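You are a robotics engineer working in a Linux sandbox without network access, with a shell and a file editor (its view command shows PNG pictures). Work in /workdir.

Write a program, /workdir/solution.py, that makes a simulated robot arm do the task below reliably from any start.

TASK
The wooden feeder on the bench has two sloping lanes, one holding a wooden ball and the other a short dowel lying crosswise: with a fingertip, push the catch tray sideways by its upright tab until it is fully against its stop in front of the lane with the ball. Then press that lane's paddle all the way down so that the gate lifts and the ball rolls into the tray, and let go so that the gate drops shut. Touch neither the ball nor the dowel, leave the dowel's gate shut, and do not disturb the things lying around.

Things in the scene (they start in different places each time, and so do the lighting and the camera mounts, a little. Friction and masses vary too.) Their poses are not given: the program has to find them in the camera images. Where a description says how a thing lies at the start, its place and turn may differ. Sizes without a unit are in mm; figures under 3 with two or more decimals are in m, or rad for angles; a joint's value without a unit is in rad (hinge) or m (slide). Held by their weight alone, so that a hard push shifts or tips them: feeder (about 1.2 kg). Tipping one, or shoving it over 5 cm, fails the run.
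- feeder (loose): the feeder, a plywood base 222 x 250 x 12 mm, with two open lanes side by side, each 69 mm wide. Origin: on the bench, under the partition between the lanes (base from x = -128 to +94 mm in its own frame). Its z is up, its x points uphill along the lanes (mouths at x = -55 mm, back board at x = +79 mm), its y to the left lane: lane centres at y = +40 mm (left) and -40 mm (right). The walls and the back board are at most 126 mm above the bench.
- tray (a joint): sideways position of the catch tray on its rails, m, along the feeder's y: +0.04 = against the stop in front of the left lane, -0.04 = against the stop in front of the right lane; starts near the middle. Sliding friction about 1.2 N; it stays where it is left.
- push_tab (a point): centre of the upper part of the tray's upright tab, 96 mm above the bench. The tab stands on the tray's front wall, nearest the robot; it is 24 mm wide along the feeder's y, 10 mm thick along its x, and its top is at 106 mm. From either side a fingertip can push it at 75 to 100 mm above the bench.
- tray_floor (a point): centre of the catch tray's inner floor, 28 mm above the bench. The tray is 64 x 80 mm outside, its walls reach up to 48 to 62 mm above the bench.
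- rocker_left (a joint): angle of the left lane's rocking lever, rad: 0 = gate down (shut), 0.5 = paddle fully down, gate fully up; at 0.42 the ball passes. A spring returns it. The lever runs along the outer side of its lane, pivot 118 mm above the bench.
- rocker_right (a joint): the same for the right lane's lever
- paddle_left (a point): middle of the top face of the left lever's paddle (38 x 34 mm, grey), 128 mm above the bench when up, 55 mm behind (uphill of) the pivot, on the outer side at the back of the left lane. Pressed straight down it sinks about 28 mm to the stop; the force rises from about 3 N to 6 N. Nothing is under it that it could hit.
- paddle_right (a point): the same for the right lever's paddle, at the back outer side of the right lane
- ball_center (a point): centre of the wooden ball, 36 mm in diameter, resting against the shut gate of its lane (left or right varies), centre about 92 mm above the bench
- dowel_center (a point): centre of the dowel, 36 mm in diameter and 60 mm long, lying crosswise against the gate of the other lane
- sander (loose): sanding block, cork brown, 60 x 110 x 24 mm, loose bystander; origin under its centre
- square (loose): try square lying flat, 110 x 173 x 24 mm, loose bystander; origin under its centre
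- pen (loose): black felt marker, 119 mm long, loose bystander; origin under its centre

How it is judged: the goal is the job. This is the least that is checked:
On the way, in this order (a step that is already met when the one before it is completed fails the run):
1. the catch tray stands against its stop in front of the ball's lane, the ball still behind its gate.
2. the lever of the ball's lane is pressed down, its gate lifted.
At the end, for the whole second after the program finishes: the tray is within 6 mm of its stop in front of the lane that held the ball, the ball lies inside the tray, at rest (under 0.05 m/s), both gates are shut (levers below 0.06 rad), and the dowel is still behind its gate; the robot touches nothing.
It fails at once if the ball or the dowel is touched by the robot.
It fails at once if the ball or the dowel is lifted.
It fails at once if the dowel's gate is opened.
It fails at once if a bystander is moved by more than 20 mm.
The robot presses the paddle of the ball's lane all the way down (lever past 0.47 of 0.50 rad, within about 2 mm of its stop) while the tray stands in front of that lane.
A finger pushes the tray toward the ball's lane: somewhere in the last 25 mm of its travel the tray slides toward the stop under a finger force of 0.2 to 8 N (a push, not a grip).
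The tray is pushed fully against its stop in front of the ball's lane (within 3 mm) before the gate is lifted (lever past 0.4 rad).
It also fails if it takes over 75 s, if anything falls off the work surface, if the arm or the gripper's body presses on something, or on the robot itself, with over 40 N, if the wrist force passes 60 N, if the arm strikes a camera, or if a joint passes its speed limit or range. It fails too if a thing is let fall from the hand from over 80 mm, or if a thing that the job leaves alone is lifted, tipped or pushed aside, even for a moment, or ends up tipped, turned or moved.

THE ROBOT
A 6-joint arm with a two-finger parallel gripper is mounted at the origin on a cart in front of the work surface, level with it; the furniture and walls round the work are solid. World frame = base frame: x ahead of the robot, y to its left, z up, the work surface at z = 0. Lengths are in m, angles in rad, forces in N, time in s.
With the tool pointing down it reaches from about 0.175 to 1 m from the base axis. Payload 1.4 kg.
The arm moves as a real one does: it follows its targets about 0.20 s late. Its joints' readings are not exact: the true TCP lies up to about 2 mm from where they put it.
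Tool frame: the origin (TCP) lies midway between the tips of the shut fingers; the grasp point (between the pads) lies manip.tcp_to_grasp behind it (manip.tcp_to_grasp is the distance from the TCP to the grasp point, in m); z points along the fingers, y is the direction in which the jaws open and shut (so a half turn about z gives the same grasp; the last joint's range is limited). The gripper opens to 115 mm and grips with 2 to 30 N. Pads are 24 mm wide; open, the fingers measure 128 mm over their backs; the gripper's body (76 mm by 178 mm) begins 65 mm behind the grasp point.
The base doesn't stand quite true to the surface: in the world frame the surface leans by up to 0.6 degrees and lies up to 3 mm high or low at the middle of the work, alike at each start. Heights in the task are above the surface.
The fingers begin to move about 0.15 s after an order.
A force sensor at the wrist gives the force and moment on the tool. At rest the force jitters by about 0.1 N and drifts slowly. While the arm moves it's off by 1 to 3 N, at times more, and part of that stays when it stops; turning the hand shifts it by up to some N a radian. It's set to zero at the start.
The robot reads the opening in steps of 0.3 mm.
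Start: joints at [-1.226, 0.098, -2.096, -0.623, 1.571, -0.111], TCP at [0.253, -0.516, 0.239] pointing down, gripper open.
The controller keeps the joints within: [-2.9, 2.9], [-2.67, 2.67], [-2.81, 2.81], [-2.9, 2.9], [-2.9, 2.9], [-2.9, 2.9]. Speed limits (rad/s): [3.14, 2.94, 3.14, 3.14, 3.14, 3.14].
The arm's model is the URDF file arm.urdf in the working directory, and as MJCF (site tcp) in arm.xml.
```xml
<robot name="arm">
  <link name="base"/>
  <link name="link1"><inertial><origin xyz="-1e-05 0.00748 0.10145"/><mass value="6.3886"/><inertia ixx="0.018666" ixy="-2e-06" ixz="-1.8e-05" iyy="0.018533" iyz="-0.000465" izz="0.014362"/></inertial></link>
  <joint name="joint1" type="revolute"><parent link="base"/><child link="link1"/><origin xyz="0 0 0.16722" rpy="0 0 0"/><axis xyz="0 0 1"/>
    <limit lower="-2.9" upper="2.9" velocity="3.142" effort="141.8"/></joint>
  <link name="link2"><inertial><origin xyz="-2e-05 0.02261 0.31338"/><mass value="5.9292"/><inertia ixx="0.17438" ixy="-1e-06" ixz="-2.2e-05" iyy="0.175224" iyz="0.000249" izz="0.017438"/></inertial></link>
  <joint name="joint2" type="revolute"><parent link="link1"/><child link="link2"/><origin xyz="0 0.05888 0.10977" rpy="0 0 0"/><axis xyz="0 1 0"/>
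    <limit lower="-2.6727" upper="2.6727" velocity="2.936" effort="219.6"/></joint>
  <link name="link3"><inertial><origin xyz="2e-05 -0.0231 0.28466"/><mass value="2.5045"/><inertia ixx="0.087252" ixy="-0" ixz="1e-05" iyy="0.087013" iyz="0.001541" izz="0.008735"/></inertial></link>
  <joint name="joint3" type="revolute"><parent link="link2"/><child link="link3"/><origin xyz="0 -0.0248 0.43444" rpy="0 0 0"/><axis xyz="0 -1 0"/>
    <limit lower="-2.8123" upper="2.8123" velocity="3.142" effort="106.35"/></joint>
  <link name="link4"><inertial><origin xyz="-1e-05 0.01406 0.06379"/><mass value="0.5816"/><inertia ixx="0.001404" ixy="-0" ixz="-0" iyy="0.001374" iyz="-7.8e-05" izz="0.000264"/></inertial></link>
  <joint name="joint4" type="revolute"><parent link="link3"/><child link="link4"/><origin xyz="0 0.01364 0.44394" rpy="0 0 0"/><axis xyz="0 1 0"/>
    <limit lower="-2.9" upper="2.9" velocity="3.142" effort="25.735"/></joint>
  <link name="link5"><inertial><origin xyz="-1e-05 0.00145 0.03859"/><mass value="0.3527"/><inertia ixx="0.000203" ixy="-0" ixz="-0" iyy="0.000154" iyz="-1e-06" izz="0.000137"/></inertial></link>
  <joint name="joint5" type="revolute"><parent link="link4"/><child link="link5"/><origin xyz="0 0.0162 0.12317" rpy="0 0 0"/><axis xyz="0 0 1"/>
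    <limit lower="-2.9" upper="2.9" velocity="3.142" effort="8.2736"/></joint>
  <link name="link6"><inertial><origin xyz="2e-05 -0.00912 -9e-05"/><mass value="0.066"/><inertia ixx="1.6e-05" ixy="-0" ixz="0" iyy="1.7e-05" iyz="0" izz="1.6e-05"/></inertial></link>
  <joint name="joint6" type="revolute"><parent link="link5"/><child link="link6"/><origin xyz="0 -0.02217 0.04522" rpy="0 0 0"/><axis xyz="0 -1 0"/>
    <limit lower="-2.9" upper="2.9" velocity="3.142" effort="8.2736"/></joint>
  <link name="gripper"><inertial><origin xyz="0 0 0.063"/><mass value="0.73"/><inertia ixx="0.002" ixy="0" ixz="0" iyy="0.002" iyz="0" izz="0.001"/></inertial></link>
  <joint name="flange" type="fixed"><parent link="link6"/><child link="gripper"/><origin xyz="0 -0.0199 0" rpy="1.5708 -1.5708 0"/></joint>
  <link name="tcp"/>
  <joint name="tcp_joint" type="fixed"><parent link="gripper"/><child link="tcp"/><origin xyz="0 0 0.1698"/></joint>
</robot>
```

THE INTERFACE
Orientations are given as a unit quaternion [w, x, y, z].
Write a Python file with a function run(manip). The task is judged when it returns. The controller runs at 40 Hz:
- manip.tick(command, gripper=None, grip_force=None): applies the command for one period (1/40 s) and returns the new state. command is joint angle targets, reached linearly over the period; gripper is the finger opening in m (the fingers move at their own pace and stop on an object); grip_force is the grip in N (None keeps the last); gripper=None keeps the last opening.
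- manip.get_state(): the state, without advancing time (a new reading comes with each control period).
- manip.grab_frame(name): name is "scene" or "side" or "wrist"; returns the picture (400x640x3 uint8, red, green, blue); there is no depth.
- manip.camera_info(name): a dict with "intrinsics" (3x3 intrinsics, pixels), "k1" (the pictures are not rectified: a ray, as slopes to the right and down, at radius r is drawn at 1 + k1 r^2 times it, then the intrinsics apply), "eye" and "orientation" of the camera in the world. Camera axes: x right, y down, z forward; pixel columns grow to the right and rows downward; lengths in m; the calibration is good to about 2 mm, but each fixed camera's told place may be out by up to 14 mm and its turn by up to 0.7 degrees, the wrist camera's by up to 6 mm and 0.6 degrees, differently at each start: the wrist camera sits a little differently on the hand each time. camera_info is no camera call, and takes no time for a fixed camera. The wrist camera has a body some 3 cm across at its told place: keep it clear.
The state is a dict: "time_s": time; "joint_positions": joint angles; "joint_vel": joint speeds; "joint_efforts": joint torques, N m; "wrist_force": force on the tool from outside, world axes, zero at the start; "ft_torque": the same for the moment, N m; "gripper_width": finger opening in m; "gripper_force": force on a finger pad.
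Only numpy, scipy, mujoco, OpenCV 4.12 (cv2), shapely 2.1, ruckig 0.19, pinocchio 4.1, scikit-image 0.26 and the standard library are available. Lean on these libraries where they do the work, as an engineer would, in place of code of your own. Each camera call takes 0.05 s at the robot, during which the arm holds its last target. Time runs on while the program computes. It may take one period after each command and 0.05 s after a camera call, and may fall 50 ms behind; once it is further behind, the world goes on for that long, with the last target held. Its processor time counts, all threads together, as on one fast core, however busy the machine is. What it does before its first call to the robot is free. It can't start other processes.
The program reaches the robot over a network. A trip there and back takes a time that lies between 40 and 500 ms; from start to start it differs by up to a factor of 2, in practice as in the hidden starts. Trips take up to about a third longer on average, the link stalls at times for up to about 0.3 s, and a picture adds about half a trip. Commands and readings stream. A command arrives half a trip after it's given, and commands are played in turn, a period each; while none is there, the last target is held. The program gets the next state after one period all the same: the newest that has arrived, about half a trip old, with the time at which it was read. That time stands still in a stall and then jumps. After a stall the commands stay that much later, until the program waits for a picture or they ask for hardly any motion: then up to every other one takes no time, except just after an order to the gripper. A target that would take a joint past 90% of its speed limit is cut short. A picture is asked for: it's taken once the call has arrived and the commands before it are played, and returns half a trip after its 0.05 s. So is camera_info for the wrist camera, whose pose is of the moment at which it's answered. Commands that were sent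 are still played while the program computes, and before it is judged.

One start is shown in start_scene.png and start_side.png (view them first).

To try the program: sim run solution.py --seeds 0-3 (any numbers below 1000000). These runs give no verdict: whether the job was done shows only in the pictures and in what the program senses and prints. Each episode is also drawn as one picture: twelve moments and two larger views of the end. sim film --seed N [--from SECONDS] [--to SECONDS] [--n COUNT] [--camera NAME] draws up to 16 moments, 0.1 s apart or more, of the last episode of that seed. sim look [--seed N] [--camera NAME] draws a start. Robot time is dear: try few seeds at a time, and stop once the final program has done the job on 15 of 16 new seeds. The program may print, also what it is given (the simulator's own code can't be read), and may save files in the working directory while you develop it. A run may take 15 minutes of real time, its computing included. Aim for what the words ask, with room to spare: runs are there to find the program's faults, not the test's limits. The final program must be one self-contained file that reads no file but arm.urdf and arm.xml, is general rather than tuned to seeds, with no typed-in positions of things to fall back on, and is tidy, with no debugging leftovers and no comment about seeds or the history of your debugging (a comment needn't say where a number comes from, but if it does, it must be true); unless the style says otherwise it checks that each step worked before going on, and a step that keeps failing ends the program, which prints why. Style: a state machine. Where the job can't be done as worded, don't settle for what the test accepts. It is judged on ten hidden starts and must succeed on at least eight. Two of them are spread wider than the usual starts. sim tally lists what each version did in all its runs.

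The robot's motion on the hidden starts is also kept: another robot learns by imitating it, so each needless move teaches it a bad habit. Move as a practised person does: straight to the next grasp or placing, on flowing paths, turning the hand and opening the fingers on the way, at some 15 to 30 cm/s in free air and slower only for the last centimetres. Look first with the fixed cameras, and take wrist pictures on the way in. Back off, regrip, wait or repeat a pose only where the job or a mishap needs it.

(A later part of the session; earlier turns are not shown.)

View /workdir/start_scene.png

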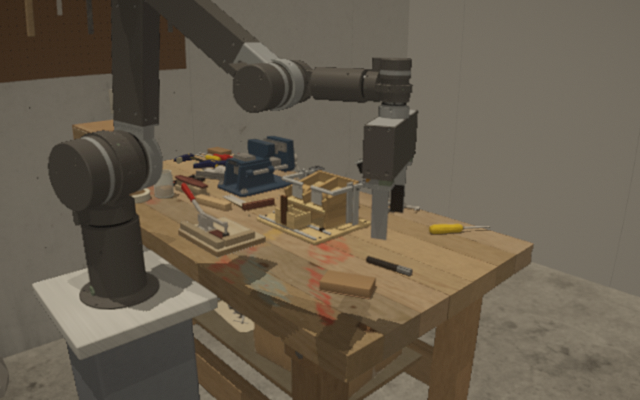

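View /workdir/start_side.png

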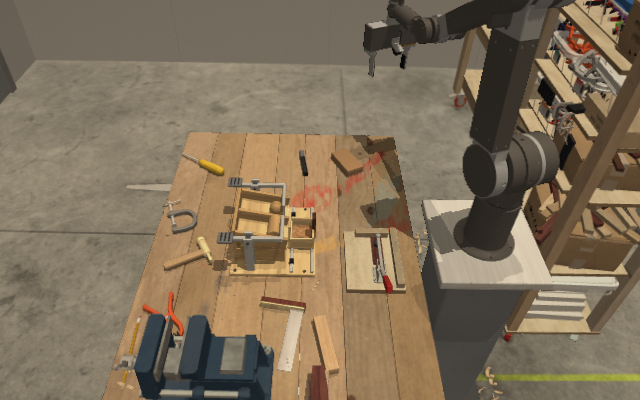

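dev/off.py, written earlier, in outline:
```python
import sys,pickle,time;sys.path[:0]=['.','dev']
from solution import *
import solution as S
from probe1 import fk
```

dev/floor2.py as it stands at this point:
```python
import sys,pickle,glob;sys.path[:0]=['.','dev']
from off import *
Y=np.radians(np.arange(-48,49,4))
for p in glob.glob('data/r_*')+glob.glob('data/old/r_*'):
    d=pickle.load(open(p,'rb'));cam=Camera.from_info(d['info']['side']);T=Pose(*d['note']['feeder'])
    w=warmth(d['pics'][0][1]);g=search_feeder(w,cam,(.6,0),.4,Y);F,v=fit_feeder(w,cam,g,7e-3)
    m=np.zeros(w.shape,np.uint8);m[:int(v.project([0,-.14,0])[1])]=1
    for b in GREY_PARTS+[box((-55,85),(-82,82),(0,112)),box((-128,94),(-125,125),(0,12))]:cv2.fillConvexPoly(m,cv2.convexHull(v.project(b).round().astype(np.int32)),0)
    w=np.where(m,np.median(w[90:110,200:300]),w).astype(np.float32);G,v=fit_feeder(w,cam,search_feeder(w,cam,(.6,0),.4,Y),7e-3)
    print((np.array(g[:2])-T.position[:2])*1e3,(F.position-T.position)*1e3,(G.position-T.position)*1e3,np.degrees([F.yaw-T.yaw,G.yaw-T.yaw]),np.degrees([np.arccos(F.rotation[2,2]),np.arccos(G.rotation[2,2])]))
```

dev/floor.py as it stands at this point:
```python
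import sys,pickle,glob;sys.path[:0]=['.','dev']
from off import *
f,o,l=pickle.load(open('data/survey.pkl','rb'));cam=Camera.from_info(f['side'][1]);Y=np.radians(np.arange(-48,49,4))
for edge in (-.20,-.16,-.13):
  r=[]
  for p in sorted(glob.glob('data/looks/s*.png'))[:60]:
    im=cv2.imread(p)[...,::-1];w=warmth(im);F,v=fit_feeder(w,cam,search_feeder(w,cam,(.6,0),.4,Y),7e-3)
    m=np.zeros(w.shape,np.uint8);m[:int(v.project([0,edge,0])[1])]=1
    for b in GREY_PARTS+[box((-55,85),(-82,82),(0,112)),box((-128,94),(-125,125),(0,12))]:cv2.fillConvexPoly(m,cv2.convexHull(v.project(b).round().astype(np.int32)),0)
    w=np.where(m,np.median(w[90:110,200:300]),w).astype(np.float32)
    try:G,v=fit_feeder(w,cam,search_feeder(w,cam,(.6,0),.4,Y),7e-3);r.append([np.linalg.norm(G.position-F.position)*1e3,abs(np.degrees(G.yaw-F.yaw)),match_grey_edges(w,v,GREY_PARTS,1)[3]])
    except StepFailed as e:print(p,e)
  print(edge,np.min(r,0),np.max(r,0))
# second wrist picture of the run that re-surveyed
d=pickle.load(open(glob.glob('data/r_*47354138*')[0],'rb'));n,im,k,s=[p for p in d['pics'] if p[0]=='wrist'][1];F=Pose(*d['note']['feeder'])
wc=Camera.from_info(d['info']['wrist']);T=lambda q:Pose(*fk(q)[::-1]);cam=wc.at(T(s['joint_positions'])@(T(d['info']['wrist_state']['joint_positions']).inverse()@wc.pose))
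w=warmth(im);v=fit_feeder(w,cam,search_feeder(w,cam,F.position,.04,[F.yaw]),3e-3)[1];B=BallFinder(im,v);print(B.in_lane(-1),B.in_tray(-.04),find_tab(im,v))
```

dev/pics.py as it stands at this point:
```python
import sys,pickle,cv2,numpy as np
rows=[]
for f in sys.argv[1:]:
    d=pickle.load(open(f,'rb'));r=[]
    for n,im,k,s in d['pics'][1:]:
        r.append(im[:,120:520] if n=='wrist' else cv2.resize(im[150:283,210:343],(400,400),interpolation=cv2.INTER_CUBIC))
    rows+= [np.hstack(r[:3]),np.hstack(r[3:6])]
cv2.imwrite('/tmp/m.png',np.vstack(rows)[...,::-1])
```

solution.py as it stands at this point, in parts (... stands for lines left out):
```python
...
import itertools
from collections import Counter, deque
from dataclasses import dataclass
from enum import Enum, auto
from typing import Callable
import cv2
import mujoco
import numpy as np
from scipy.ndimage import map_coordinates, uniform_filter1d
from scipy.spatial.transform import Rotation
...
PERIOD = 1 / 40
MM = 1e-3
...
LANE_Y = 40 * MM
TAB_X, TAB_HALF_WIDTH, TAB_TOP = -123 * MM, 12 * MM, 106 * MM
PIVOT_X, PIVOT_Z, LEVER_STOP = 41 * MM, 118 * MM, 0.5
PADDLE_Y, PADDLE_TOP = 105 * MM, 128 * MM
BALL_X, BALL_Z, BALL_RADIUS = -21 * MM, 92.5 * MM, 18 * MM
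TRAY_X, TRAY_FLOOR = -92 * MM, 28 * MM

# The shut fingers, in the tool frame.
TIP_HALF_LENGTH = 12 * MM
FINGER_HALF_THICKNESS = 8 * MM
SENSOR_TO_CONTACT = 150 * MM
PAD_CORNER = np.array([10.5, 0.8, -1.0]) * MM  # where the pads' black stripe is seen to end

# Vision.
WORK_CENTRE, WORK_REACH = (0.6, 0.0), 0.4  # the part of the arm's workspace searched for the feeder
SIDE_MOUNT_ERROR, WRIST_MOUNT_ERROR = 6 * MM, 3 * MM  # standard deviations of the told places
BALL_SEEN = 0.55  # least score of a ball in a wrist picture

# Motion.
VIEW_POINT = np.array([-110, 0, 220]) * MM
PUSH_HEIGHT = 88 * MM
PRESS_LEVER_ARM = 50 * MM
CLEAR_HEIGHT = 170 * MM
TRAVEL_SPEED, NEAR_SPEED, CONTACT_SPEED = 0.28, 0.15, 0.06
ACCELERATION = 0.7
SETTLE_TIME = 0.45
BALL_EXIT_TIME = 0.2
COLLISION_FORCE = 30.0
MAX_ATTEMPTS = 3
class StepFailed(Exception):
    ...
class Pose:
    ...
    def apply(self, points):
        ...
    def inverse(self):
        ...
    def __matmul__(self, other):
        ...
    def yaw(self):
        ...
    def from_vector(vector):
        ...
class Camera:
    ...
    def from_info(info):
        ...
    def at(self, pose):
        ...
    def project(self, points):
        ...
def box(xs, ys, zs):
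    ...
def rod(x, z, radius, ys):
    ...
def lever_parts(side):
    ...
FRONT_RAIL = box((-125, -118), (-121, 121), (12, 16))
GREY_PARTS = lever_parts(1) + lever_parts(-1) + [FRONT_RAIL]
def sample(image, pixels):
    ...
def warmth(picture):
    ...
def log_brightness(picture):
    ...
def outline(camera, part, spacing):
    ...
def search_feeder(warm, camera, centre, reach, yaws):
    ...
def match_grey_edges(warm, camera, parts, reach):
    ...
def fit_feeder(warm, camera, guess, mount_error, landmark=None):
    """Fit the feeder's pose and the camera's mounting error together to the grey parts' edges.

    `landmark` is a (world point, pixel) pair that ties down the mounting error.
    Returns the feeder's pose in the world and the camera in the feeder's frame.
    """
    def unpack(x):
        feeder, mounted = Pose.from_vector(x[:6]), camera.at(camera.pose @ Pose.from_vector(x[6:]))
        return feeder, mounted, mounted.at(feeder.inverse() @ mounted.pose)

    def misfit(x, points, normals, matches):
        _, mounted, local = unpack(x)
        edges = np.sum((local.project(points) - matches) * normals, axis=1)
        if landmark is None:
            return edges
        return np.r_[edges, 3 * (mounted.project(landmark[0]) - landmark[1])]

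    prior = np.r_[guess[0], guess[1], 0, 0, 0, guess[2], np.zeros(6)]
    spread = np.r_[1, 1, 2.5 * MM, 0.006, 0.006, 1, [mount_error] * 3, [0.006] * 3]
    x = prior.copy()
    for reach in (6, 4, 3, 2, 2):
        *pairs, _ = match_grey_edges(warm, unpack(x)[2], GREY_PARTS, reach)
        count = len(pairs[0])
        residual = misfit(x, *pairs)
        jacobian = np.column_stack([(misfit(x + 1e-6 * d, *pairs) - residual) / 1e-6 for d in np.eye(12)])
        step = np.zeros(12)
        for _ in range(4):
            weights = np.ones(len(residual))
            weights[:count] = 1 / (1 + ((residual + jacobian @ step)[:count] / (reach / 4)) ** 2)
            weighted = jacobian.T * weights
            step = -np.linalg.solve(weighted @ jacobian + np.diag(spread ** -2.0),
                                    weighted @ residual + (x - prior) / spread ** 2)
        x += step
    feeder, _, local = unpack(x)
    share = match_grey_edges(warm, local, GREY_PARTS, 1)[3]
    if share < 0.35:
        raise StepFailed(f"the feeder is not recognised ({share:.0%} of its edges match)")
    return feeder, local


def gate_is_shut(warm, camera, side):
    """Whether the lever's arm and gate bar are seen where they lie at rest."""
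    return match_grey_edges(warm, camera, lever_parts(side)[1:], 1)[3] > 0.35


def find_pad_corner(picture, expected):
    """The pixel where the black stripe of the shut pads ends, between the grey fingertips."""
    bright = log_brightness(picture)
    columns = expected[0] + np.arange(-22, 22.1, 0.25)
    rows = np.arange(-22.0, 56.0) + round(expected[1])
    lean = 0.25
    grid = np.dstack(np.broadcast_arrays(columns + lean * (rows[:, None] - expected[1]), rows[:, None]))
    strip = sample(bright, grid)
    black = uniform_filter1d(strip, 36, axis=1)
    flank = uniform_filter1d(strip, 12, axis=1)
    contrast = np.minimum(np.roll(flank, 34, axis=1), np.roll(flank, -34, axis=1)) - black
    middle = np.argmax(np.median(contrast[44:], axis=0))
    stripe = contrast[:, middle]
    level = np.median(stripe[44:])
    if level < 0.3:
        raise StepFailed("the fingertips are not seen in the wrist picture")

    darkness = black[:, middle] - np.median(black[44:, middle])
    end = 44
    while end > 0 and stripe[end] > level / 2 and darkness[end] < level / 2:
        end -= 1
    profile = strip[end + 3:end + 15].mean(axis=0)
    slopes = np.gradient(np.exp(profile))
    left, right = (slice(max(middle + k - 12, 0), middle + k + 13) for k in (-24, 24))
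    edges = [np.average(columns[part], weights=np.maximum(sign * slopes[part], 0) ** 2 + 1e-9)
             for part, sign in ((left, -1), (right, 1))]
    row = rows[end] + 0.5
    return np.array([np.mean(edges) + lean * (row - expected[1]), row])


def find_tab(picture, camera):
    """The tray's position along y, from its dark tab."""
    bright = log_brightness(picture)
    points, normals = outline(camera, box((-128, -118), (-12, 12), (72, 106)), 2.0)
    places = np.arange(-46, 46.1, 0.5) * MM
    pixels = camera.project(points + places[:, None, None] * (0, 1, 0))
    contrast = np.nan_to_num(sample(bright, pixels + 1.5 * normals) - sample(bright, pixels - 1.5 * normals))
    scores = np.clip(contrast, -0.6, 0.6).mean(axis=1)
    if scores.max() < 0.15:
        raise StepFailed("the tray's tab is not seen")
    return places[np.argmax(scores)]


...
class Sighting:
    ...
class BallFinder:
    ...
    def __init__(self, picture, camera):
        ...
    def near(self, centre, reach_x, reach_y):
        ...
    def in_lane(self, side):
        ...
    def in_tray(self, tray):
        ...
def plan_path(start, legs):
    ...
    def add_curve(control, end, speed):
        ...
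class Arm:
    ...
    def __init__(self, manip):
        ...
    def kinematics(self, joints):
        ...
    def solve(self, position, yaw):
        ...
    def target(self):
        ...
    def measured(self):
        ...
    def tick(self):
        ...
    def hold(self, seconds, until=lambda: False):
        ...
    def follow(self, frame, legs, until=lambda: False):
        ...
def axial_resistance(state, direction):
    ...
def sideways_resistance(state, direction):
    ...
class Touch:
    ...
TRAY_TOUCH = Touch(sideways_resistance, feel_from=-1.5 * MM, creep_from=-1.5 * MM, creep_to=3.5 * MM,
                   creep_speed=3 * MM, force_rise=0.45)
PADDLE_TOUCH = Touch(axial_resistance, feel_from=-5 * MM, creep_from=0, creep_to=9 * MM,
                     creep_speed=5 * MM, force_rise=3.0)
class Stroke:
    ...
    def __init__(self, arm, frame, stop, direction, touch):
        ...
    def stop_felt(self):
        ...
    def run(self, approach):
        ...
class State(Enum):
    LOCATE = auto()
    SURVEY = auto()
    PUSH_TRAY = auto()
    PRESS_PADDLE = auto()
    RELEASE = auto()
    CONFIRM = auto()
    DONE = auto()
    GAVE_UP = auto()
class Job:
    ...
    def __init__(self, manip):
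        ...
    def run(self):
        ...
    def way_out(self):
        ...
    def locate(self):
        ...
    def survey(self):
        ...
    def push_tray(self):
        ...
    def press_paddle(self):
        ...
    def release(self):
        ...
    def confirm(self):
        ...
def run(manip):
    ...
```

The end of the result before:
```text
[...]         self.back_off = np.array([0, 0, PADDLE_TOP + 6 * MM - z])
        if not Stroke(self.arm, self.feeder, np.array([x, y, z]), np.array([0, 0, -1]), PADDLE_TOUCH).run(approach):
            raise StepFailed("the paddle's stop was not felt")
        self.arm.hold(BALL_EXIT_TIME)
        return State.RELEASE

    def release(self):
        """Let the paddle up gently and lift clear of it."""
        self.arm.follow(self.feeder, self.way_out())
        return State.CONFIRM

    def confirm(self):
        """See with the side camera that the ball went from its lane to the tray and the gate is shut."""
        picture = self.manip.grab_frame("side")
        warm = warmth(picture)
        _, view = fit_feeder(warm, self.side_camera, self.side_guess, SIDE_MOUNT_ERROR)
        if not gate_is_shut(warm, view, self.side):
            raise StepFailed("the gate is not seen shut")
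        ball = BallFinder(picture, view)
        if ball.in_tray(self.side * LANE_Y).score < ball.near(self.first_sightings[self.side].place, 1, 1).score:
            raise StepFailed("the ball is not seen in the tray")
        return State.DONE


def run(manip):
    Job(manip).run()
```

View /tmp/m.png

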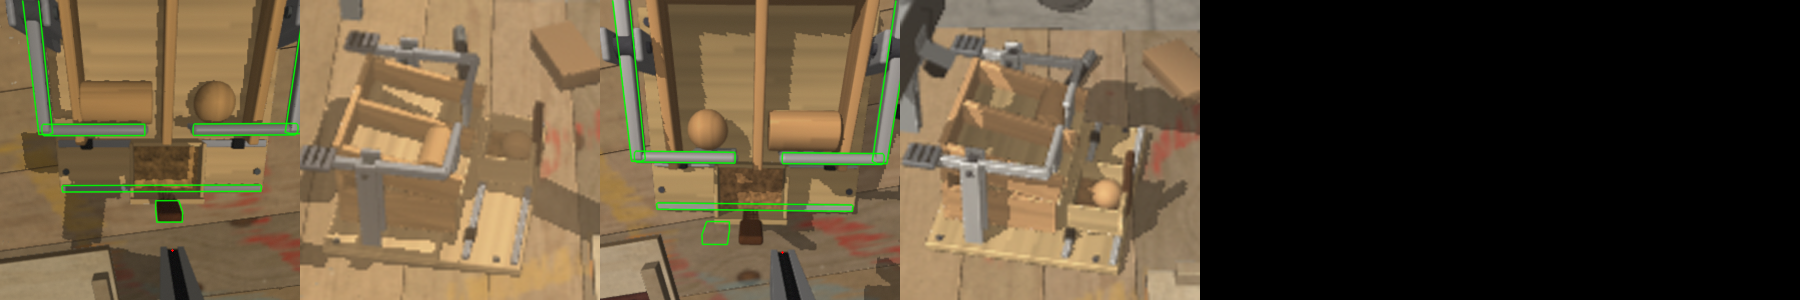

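```bash
cd /workdir; python - <<'E'
s=open('solution.py').read()
s=s.replace("VIEW_POINT = np.array([-110, 0, 220]) * MM","VIEW_POINT = np.array([TAB_X, 0, 220 * MM])")
s=s.replace("if share < 0.35:","if share < EDGES_SEEN:").replace("[3] > 0.35","[3] > EDGES_SEEN")
s=s.replace("BALL_SEEN = 0.55","EDGES_SEEN = 0.3  # least share of a part's outline that must be matched\nBALL_SEEN = 0.55")
s=s.replace("PRESS_LEVER_ARM = 50 * MM","PRESS_LEVER_ARM = 50 * MM  # from the pivot to the fingertip's near edge")
s=s.replace("# The shut fingers, in the tool frame.","# The shut fingers; points are in the tool frame.")
a=s.index('    bright = log_brightness(picture)\n    columns');b=s.index('def find_tab')
s=s[:a]+'''    # A strip round the expected pixel, in quarter-pixel columns, sheared so that the stripe runs straight down.
    lean, surely_inside = 0.25, 44
    columns = expected[0] + np.arange(-22, 22.1, 0.25)
    rows = np.arange(-22.0, 56.0) + round(expected[1])
    grid = np.dstack(np.broadcast_arrays(columns + lean * (rows[:, None] - expected[1]), rows[:, None]))
    strip = sample(log_brightness(picture), grid)

    # The stripe is the column that is darker than both its flanks.
    black = uniform_filter1d(strip, 36, axis=1)
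    flank = uniform_filter1d(strip, 12, axis=1)
    contrast = np.minimum(np.roll(flank, 34, axis=1), np.roll(flank, -34, axis=1)) - black
    middle = np.argmax(np.median(contrast[surely_inside:], axis=0))
    stripe = contrast[:, middle]
    level = np.median(stripe[surely_inside:])
    if level < 0.3:
        raise StepFailed("the fingertips are not seen in the wrist picture")

    # Follow it up to its end, and take the middle of its two edges there.
    paleness = black[:, middle] - np.median(black[surely_inside:, middle])
    end = surely_inside
    while end > 0 and stripe[end] > level / 2 and paleness[end] < level / 2:
        end -= 1
    slopes = np.gradient(np.exp(strip[end + 3:end + 15].mean(axis=0)))
    left, right = (slice(max(middle + k - 12, 0), middle + k + 13) for k in (-24, 24))
    edges = [np.average(columns[part], weights=np.maximum(sign * slopes[part], 0) ** 2 + 1e-9)
             for part, sign in ((left, -1), (right, 1))]
    row = rows[end] + 0.5
    return np.array([np.mean(edges) + lean * (row - expected[1]), row])


'''+s[b:]
open('solution.py','w').write(s)
E
python - <<'E'
import sys,pickle,glob;sys.path[:0]=['.','dev']
from off import *
for p in glob.glob('data/[rf]_*')+glob.glob('data/old/r_*'):
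    d=pickle.load(open(p,'rb'));n,im,k,s=[p for p in d['pics'] if p[0]=='wrist'][0];F=Pose(*d['note']['feeder'])
    wc=Camera.from_info(d['info']['wrist']);T=lambda q:Pose(*fk(q)[::-1]);tool=T(s['joint_positions']);cam=wc.at(tool@(T(d['info']['wrist_state']['joint_positions']).inverse()@wc.pose))
    c=tool.apply(PAD_CORNER);px=find_pad_corner(im,cam.project(c));w=warmth(im);v=fit_feeder(w,cam,search_feeder(w,cam,F.position,.075,[F.yaw]),3e-3,(c,px))[1]
    b=log_brightness(im);pt,nm=outline(v,box((-128,-118),(-12,12),(72,106)),2.);pl=np.arange(-46,46.1,.5)*MM;P=v.project(pt+pl[:,None,None]*(0,1,0))
    sc=np.clip(np.nan_to_num(sample(b,P+1.5*nm)-sample(b,P-1.5*nm)),-.6,.6).mean(1);i=sc.argmax();print(px-cam.project(c),'tab',pl[i]*1e3,round(sc[i],2),'rival',round(sc[np.abs(pl-pl[i])>.008].max(),2),'share',round(match_grey_edges(w,v,GREY_PARTS,1)[3],2))
E
sim run solution.py --seeds 2000-2007
```

```text
[3.81 8.47] tab 5.5 0.46 rival 0.13 share 0.51
[1.44 1.48] tab -1.5 0.54 rival 0.11 share 0.72
[-6.89  5.48] tab -3.0 0.5 rival 0.13 share 0.68
[-2.61 -4.54] tab -10.5 0.45 rival 0.13 share 0.73
[5.   8.48] tab 15.0 0.52 rival 0.16 share 0.68
[-6.75  6.47] tab -5.5 0.32 rival 0.08 share 0.72
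[-2.65  0.45] tab -15.5 0.39 rival 0.12 share 0.71
[-0.23  4.49] tab 10.0 0.5 rival 0.2 share 0.62
[ 5.7  -3.51] tab -11.5 0.52 rival 0.16 share 0.76
[-5.5   6.48] tab -12.5 0.25 rival 0.07 share 0.7
[ 4.7  10.47] tab -13.000000000000002 0.35 rival 0.12 share 0.67
seed 2000: ran (12.58 s)
  peaks (forces smoothed over 0.04 s; joint_speed as a share of its limit): {'wrist_N': 16.42, 'joint_speed': 0.23}
  printed:
    The ball is in the right lane; the tray stands at -8 mm.
    Done: the ball is in the tray and the gate is shut.
seed 2001: ran (12.67 s)
  peaks (forces smoothed over 0.04 s; joint_speed as a share of its limit): {'wrist_N': 14.1, 'joint_speed': 0.23}
  printed:
    The ball is in the right lane; the tray stands at 13 mm.
    Done: the ball is in the tray and the gate is shut.
seed 2002: ran (12.29 s)
  peaks (forces smoothed over 0.04 s; joint_speed as a share of its limit): {'wrist_N': 14.72, 'joint_speed': 0.23}
  printed:
    The ball is in the right lane; the tray stands at -6 mm.
    Done: the ball is in the tray and the gate is shut.
seed 2003: ran (12.11 s)
  peaks (forces smoothed over 0.04 s; joint_speed as a share of its limit): {'wrist_N': 20.96, 'joint_speed': 0.23}
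  printed:
    The ball is in the right lane; the tray stands at -4 mm.
    Done: the ball is in the tray and the gate is shut.
seed 2004: ran (12.98 s)
  peaks (forces smoothed over 0.04 s; joint_speed as a share of its limit): {'wrist_N': 16.55, 'joint_speed': 0.23}
  printed:
    The ball is in the left lane; the tray stands at 14 mm.
    Done: the ball is in the tray and the gate is shut.
seed 2005: ran (12.7 s)
  peaks (forces smoothed over 0.04 s; joint_speed as a share of its limit): {'wrist_N': 16.53, 'joint_speed': 0.27}
  printed:
    The ball is in the left lane; the tray stands at -10 mm.
    Done: the ball is in the tray and the gate is shut.
seed 2006: ran (13.26 s)
  peaks (forces smoothed over 0.04 s; joint_speed as a share of its limit): {'wrist_N': 15.93, 'joint_speed': 0.24}
  printed:
    The ball is in the right lane; the tray stands at -2 mm.
    Done: the ball is in the tray and the gate is shut.
seed 2007: ran (13.25 s)
  peaks (forces smoothed over 0.04 s; joint_speed as a share of its limit): {'wrist_N': 15.28, 'joint_speed': 0.23}
  printed:
    The ball is in the left lane; the tray stands at 6 mm.
    Done: the ball is in the tray and the gate is shut.
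seed 2000 drawn, picture: /workdir/pics/film_22_2000.png
seed 2001 drawn, picture: /workdir/pics/film_22_2001.png
seed 2002 drawn, picture: /workdir/pics/film_22_2002.png
seed 2003 drawn, picture: /workdir/pics/film_22_2003.png
seed 2004 drawn, picture: /workdir/pics/film_22_2004.png
seed 2005 drawn, picture: /workdir/pics/film_22_2005.png
seed 2006 drawn, picture: /workdir/pics/film_22_2006.png
seed 2007 drawn, picture: /workdir/pics/film_22_2007.png
8 run
```

```bash
cd /workdir; sim run solution.py --seeds 2008-2015 | grep -v drawn; python - <<'E'
import cv2,glob,numpy as np
o=[]
for s in range(2000,2016):
    im=cv2.imread(glob.glob(f'pics/film_*_{s}.png')[0]);c=cv2.resize(im[675+150:675+340,600+170:600+360],(450,450),interpolation=cv2.INTER_CUBIC)
    cv2.putText(c,str(s),(5,440),0,.8,(0,255,255),2);o.append(c)
cv2.imwrite('/tmp/m.png',np.vstack([np.hstack(o[i:i+4]) for i in range(0,16,4)]))
E
```

View /tmp/m.png

View /workdir/pics/film_22_2003.png

```text
seed 2008: ran (12.87 s)
  peaks (forces smoothed over 0.04 s; joint_speed as a share of its limit): {'wrist_N': 16.49, 'joint_speed': 0.22}
  printed:
    The ball is in the left lane; the tray stands at 0 mm.
    Done: the ball is in the tray and the gate is shut.
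seed 2009: ran (13.12 s)
  peaks (forces smoothed over 0.04 s; joint_speed as a share of its limit): {'wrist_N': 17.5, 'joint_speed': 0.23}
  printed:
    The ball is in the right lane; the tray stands at 4 mm.
    Done: the ball is in the tray and the gate is shut.
seed 2010: ran (11.94 s)
  peaks (forces smoothed over 0.04 s; joint_speed as a share of its limit): {'wrist_N': 16.93, 'joint_speed': 0.28}
  printed:
    The ball is in the right lane; the tray stands at -9 mm.
    Done: the ball is in the tray and the gate is shut.
seed 2011: ran (13.68 s)
  peaks (forces smoothed over 0.04 s; joint_speed as a share of its limit): {'wrist_N': 16.64, 'joint_speed': 0.23}
  printed:
    The ball is in the left lane; the tray stands at -10 mm.
    Done: the ball is in the tray and the gate is shut.
seed 2012: ran (13.24 s)
  peaks (forces smoothed over 0.04 s; joint_speed as a share of its limit): {'wrist_N': 15.42, 'joint_speed': 0.24}
  printed:
    The ball is in the right lane; the tray stands at -1 mm.
    Done: the ball is in the tray and the gate is shut.
seed 2013: ran (13.19 s)
  peaks (forces smoothed over 0.04 s; joint_speed as a share of its limit): {'wrist_N': 18.44, 'joint_speed': 0.23}
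  printed:
    The ball is in the left lane; the tray stands at -6 mm.
    Done: the ball is in the tray and the gate is shut.
seed 2014: ran (12.83 s)
  peaks (forces smoothed over 0.04 s; joint_speed as a share of its limit): {'wrist_N': 18.92, 'joint_speed': 0.25}
  printed:
    The ball is in the left lane; the tray stands at 0 mm.
    Done: the ball is in the tray and the gate is shut.
seed 2015: ran (13.45 s)
  peaks (forces smoothed over 0.04 s; joint_speed as a share of its limit): {'wrist_N': 15.38, 'joint_speed': 0.25}
  printed:
    The ball is in the left lane; the tray stands at -4 mm.
    Done: the ball is in the tray and the gate is shut.
8 run
```

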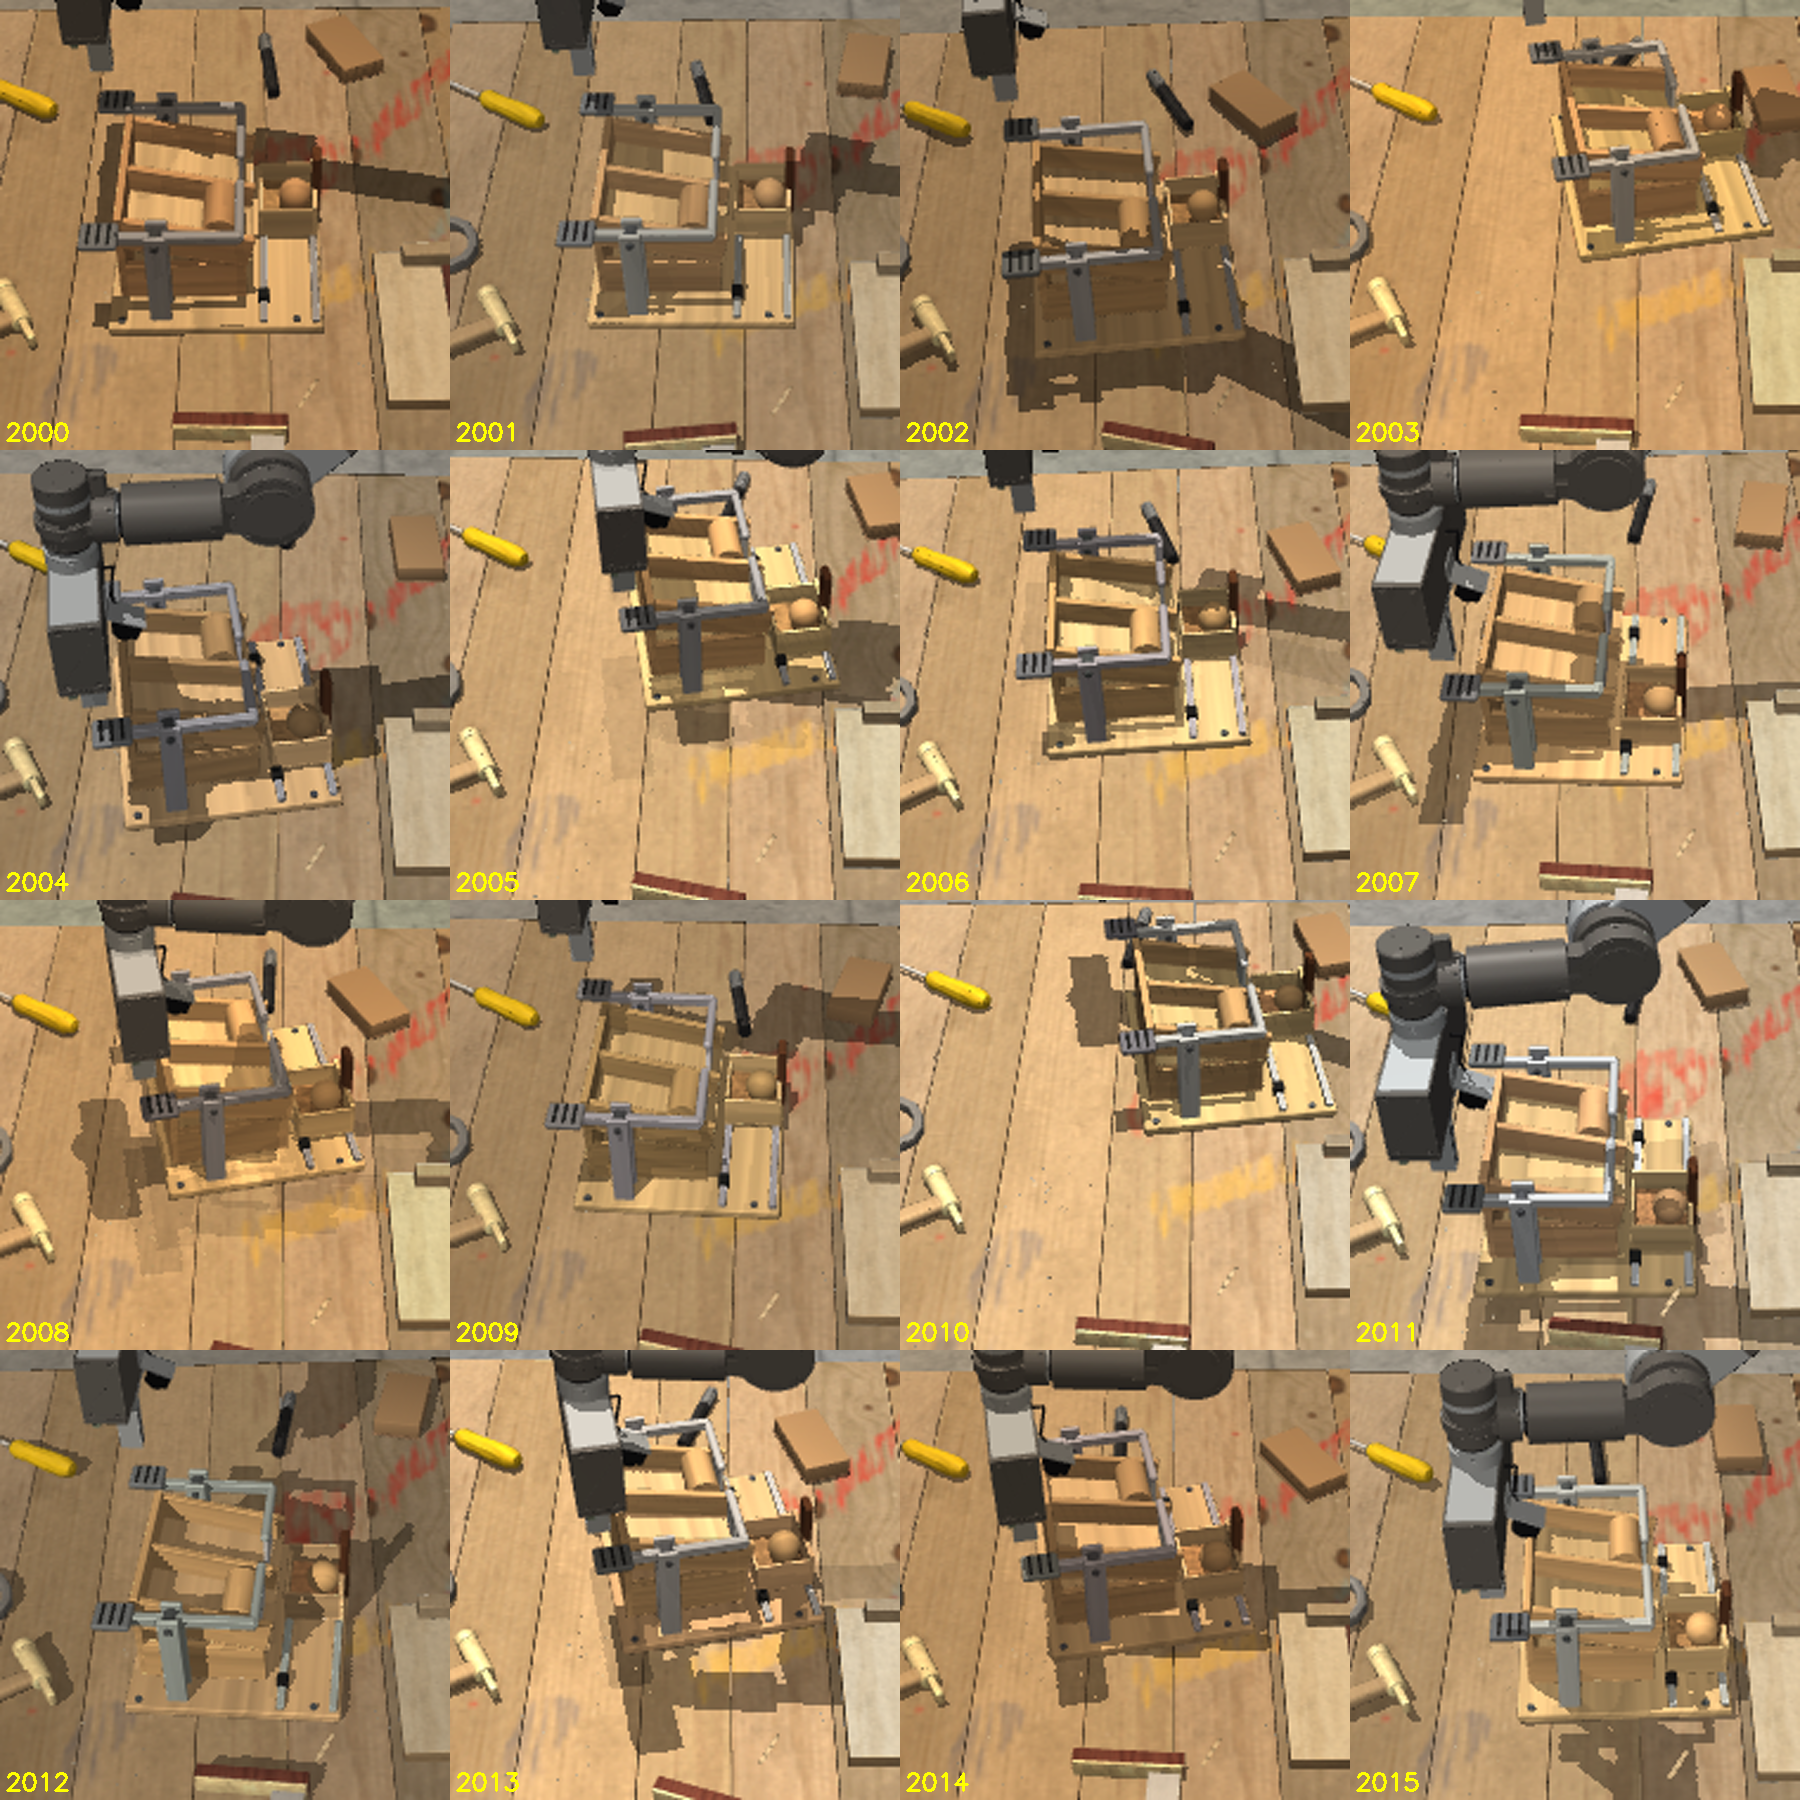

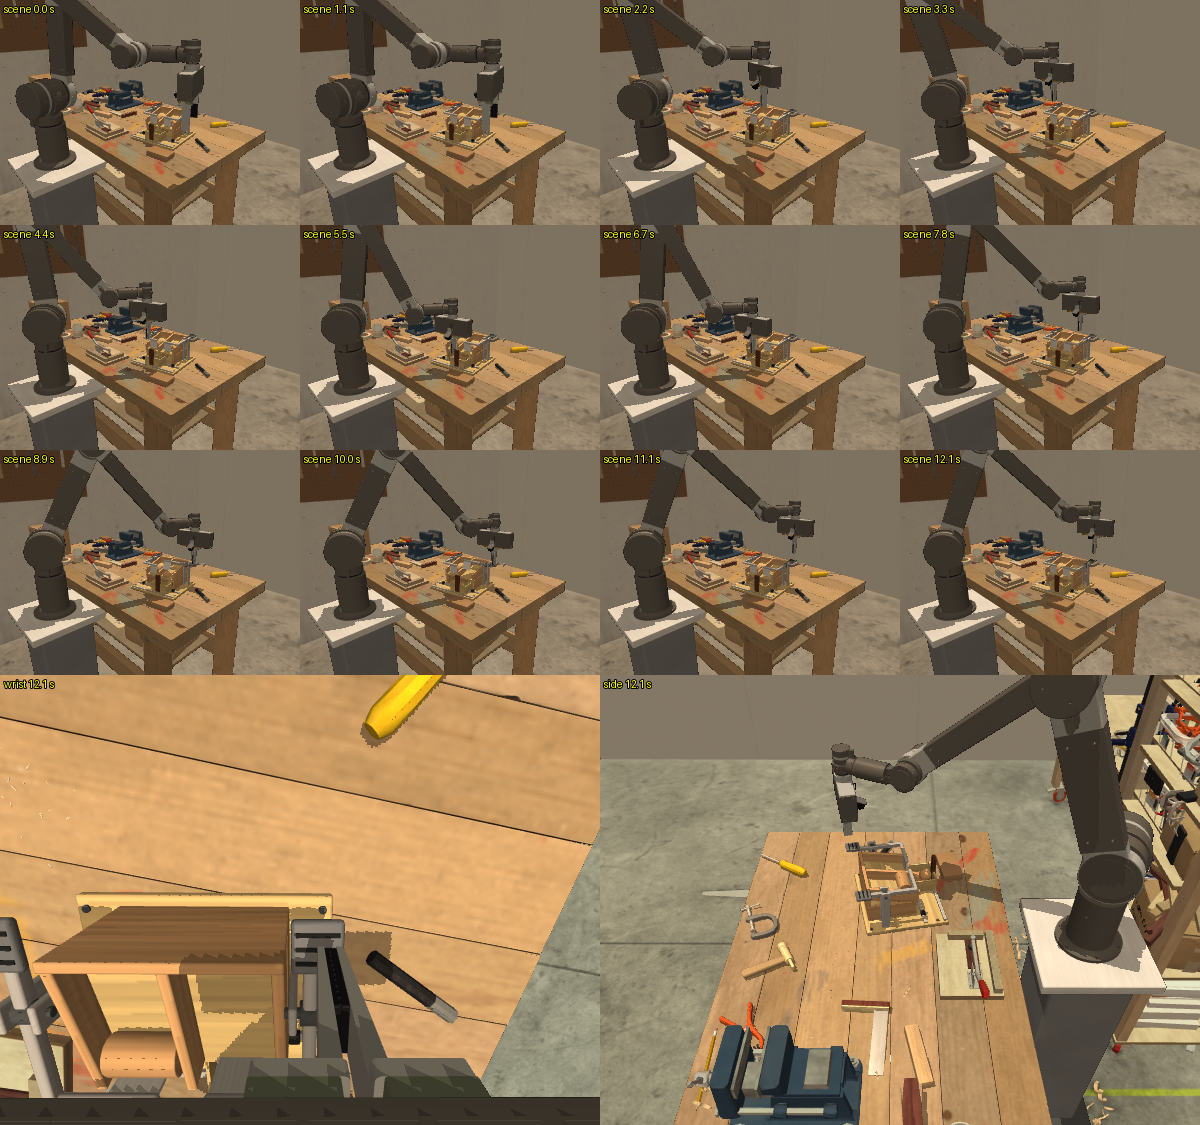

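```bash
cd /workdir; sim tally | tail -30; rm -rf __pycache__
```

```text
version 1, dev/probe0.py: 2 runs, on seeds 0-1; peak wrist force 0 N, highest fall 0 mm, largest shift of a thing to be left alone 0 mm
version 2, dev/probe1.py: 1 runs, on seeds 0; peak wrist force 5 N, highest fall 0 mm, largest shift of a thing to be left alone 0 mm
version 3, dev/rec.py: 2 runs, on seeds 0-1; peak wrist force 18 N, highest fall 20 mm, largest shift of a thing to be left alone 0 mm
version 4, dev/rec.py: 8 runs, on seeds 10-11,123,141,144,166,183-184; peak wrist force 21 N, highest fall 22 mm, largest shift of a thing to be left alone 0 mm
version 5, dev/fault.py: 1 runs, on seeds 12; peak wrist force 16 N, highest fall 19 mm, largest shift of a thing to be left alone 0 mm
version 6, solution.py as it stands: 16 runs, on seeds 2000-2015; peak wrist force 21 N, highest fall 21 mm, largest shift of a thing to be left alone 0 mm
```

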